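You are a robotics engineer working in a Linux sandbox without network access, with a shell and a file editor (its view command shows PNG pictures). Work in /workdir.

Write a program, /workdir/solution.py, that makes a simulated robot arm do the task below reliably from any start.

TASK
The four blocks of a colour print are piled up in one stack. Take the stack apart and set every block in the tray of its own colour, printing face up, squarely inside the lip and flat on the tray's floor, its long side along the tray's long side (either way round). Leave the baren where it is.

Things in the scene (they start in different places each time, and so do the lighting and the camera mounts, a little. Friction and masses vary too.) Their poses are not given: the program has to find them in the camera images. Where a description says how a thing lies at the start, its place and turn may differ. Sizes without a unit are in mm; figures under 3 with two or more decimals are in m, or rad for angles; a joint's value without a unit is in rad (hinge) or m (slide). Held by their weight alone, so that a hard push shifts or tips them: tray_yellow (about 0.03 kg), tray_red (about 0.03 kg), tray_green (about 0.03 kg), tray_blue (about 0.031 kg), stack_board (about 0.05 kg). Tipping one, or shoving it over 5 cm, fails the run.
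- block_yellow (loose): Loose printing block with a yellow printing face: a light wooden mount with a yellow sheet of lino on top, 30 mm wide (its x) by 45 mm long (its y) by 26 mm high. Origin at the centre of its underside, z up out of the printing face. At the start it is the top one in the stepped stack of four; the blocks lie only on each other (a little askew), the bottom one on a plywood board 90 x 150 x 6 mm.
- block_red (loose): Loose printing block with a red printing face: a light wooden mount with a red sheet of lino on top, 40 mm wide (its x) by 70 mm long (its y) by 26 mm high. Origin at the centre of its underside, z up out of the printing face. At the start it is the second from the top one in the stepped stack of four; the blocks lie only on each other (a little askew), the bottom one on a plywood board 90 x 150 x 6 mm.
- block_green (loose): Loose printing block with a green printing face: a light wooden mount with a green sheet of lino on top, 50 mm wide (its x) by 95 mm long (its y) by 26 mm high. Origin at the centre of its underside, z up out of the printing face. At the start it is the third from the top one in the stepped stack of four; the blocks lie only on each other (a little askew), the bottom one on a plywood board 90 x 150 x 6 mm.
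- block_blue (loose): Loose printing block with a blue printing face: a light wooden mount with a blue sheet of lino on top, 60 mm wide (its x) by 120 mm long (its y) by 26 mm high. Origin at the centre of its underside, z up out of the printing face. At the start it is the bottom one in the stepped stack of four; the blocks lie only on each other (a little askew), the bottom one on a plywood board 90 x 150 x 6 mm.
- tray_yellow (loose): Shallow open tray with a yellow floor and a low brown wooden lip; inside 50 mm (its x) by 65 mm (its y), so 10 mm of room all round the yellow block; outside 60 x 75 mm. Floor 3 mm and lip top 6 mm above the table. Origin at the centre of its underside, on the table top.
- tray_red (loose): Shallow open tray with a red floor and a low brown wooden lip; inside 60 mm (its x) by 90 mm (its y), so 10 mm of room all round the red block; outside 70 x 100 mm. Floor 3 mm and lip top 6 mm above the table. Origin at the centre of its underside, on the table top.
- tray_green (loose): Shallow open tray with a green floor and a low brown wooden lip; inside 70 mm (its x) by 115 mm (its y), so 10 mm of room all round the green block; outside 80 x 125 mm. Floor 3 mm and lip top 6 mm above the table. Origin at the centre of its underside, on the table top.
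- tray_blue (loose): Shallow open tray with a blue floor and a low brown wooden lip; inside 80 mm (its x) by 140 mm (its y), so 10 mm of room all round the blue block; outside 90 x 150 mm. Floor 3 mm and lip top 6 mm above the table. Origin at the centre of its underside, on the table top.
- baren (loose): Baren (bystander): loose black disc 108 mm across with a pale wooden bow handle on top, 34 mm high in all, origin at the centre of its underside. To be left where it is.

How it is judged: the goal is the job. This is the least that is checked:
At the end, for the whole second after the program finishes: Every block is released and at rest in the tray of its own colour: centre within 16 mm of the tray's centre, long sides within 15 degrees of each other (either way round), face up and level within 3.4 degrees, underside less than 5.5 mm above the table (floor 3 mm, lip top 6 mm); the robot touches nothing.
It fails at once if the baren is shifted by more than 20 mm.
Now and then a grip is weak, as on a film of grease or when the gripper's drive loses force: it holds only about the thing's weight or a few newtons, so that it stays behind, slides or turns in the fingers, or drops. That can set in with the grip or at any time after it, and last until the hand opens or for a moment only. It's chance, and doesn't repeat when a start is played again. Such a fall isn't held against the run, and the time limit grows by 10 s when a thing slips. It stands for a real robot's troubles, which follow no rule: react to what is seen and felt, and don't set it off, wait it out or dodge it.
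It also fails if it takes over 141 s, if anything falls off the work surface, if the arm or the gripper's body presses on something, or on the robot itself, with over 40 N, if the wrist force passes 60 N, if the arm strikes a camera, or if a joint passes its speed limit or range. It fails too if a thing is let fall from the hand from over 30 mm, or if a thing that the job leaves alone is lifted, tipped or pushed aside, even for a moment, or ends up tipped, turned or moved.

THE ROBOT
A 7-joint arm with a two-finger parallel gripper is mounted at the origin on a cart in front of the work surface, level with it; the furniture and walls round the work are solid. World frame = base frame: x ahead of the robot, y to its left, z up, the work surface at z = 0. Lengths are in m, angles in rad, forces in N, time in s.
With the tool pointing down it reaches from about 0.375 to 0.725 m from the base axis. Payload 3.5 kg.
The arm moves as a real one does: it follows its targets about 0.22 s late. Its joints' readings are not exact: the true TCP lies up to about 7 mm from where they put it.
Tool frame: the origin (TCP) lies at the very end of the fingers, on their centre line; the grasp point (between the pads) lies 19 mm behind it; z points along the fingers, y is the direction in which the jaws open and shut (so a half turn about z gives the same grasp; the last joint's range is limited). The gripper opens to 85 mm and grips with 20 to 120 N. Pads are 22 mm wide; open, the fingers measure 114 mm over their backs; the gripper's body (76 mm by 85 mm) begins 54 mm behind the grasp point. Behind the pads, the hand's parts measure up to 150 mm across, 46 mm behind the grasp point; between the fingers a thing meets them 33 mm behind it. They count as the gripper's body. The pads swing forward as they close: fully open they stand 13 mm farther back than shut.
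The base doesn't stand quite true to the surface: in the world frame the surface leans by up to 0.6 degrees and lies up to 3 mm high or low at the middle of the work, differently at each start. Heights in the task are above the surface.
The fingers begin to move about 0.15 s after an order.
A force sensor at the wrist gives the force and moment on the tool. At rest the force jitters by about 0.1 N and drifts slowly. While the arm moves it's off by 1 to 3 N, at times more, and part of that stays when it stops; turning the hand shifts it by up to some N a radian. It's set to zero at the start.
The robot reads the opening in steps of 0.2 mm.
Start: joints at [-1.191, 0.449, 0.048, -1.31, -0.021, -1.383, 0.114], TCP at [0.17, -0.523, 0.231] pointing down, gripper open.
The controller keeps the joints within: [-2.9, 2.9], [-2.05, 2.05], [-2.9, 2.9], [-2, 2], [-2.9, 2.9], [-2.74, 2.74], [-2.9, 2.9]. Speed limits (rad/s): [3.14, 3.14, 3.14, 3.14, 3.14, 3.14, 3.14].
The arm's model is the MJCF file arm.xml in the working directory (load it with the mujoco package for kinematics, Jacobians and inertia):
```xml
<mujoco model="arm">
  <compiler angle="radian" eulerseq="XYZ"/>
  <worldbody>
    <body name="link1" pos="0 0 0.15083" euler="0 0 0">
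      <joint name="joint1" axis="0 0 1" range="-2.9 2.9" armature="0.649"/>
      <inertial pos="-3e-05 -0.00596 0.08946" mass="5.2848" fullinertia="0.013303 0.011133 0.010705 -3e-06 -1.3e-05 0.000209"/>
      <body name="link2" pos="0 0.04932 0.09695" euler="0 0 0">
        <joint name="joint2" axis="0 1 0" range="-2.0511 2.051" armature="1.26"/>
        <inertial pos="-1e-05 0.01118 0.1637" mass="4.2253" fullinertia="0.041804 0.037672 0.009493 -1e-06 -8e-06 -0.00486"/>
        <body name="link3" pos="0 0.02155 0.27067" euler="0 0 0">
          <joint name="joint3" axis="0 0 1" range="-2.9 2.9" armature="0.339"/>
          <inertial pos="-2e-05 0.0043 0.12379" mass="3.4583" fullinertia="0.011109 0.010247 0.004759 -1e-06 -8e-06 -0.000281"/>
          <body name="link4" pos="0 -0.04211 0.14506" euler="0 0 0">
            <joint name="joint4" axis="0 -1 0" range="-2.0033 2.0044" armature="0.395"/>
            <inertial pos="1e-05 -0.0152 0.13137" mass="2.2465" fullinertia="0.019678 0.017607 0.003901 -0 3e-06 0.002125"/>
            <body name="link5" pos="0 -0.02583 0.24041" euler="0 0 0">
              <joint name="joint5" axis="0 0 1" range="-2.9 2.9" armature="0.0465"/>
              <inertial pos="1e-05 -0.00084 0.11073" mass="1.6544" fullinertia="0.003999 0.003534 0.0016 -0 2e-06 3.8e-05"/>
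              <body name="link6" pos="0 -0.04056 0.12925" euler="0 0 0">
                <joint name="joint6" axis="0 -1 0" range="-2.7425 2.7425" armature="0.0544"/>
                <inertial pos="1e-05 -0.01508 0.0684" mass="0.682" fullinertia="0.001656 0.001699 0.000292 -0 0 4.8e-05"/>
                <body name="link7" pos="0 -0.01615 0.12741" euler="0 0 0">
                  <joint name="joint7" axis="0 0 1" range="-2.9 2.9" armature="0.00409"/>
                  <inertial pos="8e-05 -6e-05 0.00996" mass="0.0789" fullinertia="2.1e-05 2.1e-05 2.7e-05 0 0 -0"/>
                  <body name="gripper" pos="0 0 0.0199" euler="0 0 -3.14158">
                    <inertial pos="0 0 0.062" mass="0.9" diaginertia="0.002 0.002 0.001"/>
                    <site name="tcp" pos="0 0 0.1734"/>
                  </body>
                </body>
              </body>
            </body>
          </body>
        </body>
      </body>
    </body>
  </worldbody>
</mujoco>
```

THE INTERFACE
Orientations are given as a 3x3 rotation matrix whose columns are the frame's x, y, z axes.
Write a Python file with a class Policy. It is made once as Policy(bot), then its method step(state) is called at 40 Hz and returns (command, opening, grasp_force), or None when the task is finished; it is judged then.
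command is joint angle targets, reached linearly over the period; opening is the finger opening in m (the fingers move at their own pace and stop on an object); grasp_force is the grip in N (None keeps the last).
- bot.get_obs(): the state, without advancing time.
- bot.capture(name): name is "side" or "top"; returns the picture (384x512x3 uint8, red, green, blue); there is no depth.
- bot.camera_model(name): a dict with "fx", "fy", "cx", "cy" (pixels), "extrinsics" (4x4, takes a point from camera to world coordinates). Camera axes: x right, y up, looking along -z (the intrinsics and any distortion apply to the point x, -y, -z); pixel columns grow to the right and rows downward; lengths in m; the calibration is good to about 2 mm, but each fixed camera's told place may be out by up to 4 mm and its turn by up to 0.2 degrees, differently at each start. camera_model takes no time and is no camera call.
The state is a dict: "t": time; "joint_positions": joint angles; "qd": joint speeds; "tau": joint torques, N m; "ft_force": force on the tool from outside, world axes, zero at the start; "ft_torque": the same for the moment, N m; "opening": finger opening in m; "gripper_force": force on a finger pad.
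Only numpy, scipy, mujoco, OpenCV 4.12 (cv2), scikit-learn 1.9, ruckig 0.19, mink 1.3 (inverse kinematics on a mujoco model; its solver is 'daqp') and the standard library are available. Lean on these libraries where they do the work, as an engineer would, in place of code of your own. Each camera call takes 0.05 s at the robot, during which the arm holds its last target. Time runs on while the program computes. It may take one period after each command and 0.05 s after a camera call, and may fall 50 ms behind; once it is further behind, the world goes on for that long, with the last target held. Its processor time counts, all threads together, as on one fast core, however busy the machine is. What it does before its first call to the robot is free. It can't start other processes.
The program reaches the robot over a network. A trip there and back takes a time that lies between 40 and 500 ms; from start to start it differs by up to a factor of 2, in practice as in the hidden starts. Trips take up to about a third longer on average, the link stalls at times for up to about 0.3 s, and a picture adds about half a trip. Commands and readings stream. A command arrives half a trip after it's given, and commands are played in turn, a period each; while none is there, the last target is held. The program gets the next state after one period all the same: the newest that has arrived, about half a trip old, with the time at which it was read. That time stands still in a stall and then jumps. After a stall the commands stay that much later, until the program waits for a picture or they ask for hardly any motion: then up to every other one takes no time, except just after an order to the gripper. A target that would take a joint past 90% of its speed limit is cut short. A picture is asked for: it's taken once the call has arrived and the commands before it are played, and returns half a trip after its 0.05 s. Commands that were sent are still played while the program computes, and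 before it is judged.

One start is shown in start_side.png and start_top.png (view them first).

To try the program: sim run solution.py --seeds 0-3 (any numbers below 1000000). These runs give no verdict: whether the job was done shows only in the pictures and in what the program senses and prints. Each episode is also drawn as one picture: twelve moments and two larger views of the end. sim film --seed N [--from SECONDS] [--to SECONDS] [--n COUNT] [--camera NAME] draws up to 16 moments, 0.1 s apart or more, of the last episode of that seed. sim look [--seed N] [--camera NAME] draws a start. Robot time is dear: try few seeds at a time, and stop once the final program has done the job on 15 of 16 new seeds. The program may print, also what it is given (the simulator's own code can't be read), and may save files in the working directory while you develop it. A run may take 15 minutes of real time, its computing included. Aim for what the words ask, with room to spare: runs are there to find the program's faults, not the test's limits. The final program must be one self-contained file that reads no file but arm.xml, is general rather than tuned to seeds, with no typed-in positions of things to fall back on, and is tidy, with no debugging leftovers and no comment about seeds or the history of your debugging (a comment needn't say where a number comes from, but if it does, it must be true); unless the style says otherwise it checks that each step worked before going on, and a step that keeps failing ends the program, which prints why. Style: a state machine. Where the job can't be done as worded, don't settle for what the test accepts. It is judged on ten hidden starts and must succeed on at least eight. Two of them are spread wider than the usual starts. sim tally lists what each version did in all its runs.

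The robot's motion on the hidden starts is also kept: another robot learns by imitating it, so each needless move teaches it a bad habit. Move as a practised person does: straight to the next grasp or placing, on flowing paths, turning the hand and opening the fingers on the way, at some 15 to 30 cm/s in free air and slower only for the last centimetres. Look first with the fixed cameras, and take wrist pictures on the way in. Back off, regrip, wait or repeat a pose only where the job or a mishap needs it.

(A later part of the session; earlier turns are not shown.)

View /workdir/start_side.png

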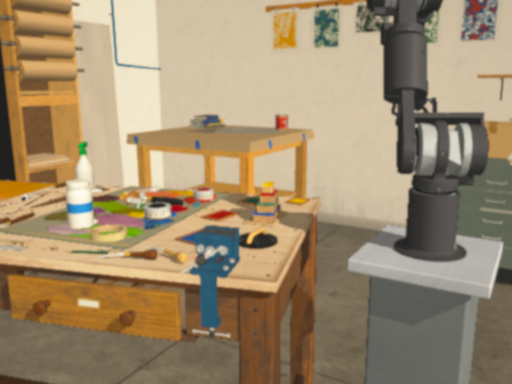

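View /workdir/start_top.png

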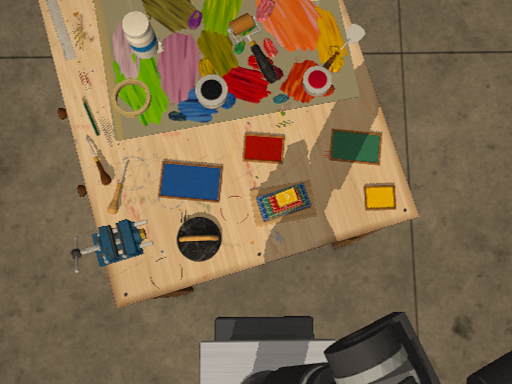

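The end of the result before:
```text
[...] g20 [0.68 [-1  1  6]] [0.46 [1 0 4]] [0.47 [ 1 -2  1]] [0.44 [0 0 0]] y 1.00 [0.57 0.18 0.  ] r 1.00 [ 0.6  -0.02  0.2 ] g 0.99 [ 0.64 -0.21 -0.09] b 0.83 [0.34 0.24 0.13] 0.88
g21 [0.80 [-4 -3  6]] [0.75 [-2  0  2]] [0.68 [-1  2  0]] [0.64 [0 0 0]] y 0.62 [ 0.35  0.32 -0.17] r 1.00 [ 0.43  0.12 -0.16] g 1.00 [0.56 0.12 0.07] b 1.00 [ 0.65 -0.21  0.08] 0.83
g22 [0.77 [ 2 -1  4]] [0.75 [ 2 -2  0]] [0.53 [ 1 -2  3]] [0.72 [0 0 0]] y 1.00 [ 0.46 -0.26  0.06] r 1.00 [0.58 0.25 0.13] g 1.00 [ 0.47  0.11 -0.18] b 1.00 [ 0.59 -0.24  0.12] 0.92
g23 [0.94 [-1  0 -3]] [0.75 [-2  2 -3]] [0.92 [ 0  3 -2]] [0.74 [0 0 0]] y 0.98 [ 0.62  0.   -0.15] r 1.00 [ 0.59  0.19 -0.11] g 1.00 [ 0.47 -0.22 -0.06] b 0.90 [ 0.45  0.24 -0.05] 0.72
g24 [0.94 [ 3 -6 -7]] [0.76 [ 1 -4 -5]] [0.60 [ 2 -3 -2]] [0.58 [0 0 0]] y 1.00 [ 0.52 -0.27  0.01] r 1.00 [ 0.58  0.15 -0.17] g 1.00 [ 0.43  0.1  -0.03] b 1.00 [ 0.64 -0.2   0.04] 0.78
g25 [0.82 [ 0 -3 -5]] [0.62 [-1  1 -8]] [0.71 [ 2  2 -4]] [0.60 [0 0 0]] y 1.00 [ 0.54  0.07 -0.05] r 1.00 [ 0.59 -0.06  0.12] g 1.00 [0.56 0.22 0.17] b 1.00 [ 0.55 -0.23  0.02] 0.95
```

```bash
cd /workdir; for s in 0 2 16 20; do sim run dev.py --seeds $s; done
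```

```text
seed 0: ran (37.66 s, 0.76 s of it while the program computed)
  peaks (forces smoothed over 0.04 s; joint_speed as a share of its limit): {'wrist_N': 23.15, 'joint_speed': 0.29}
  printed:
    data/r000.pkl
    The yellow block is not squarely in its tray.
      12.3 check yellow TO_MOVE [-0.7  1.6] 8.3 E [-0.1  0.8]
      18.6 check red CHECKED [2.4 1.8] 0.6 E [1.3 3. ]
      24.3 check green CHECKED [-0.4  0.6] -1.2 E [1.2 3.3]
      35.9 check yellow CHECKED [ 2.1 -0.5] -6.3 E [2.  2.4]
      35.9 check blue CHECKED [1.4 0.6] -0.6 E [2.3 2.5]
    Done: all four blocks are in their trays.
      touch ['y:-2.1', 'r:-1.1', 'g:-0.7', 'b:-1.9', 'y:0.3']
seed 0 drawn, picture: /workdir/pics/film_29_0.png
1 run
seed 2: ran (35.07 s, 0.82 s of it while the program computed)
  peaks (forces smoothed over 0.04 s; joint_speed as a share of its limit): {'wrist_N': 22.08, 'joint_speed': 0.29}
  printed:
    data/r001.pkl
    The yellow block is not squarely in its tray.
      14.6 check yellow TO_MOVE [ 0.5 -1. ] -10.1 E [ 0.  -0.8]
      18.1 check red CHECKED [-1.  -1.6] -1.7 E [-0.9 -1.1]
      24.1 check green CHECKED [ 1.2 -0.3] -0.7 E [-0.4 -1.3]
      33.5 check yellow CHECKED [ 2.4 -2. ] 1.8 E [ 0.8 -2.1]
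      33.5 check blue CHECKED [ 0.  -2.3] -0.2 E [ 0.2 -3.2]
    Done: all four blocks are in their trays.
      touch ['y:1.4', 'r:3.2', 'g:1.9', 'b:3.0', 'y:0.2']
seed 2 drawn, picture: /workdir/pics/film_30_2.png
1 run
seed 16: ran (33.58 s, 0.88 s of it while the program computed)
  peaks (forces smoothed over 0.04 s; joint_speed as a share of its limit): {'wrist_N': 17.44, 'joint_speed': 0.35}
  printed:
    data/r002.pkl
      13.0 check yellow CHECKED [-1.6  3.2] -7.0 E [-1.   0.5]
      20.2 check red CHECKED [-0.4  4.2] -0.1 E [-1.4 -0. ]
      26.0 check green CHECKED [-3.4  2.4] -0.3 E [-3.2 -0.4]
      32.0 check blue CHECKED [3.8 4.5] -0.1 E [-2.1  2.3]
    Done: all four blocks are in their trays.
      touch ['y:1.8', 'r:0.9', 'g:-0.0', 'b:2.0']
seed 16 drawn, picture: /workdir/pics/film_31_16.png
1 run
seed 20: ran (60.04 s, 0.72 s of it while the program computed)
  peaks (forces smoothed over 0.04 s; joint_speed as a share of its limit): {'wrist_N': 23.23, 'joint_speed': 0.32}
  printed:
    data/r003.pkl
    The yellow block is not squarely in its tray.
      11.6 check yellow TO_MOVE [-5.7 -1.3] -10.8 E [-5.3 -0. ]
      17.5 check red CHECKED [3.2 0.1] 0.7 E [-3.8  2.7]
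    The green block slipped out of the fingers.
    The yellow block slipped out of the fingers.
      40.7 check yellow CHECKED [-3.7  1.7] -1.0 E [-5.9  4.8]
      40.7 check blue CHECKED [-1.7 -0.8] 0.3 E [-5.6  4.9]
    The fingers did not close on the green block's sides.
    The fingers did not close on the green block's sides.
    The fingers did not close on the green block's sides.
    The fingers did not close on the green block's sides.
    Stopped in CHOOSE: the green block is not in its tray after 5 tries.
      touch ['y:-2.1', 'r:-0.5', 'b:-3.3', 'y:0.2']
seed 20 drawn, picture: /workdir/pics/film_32_20.png
1 run
```

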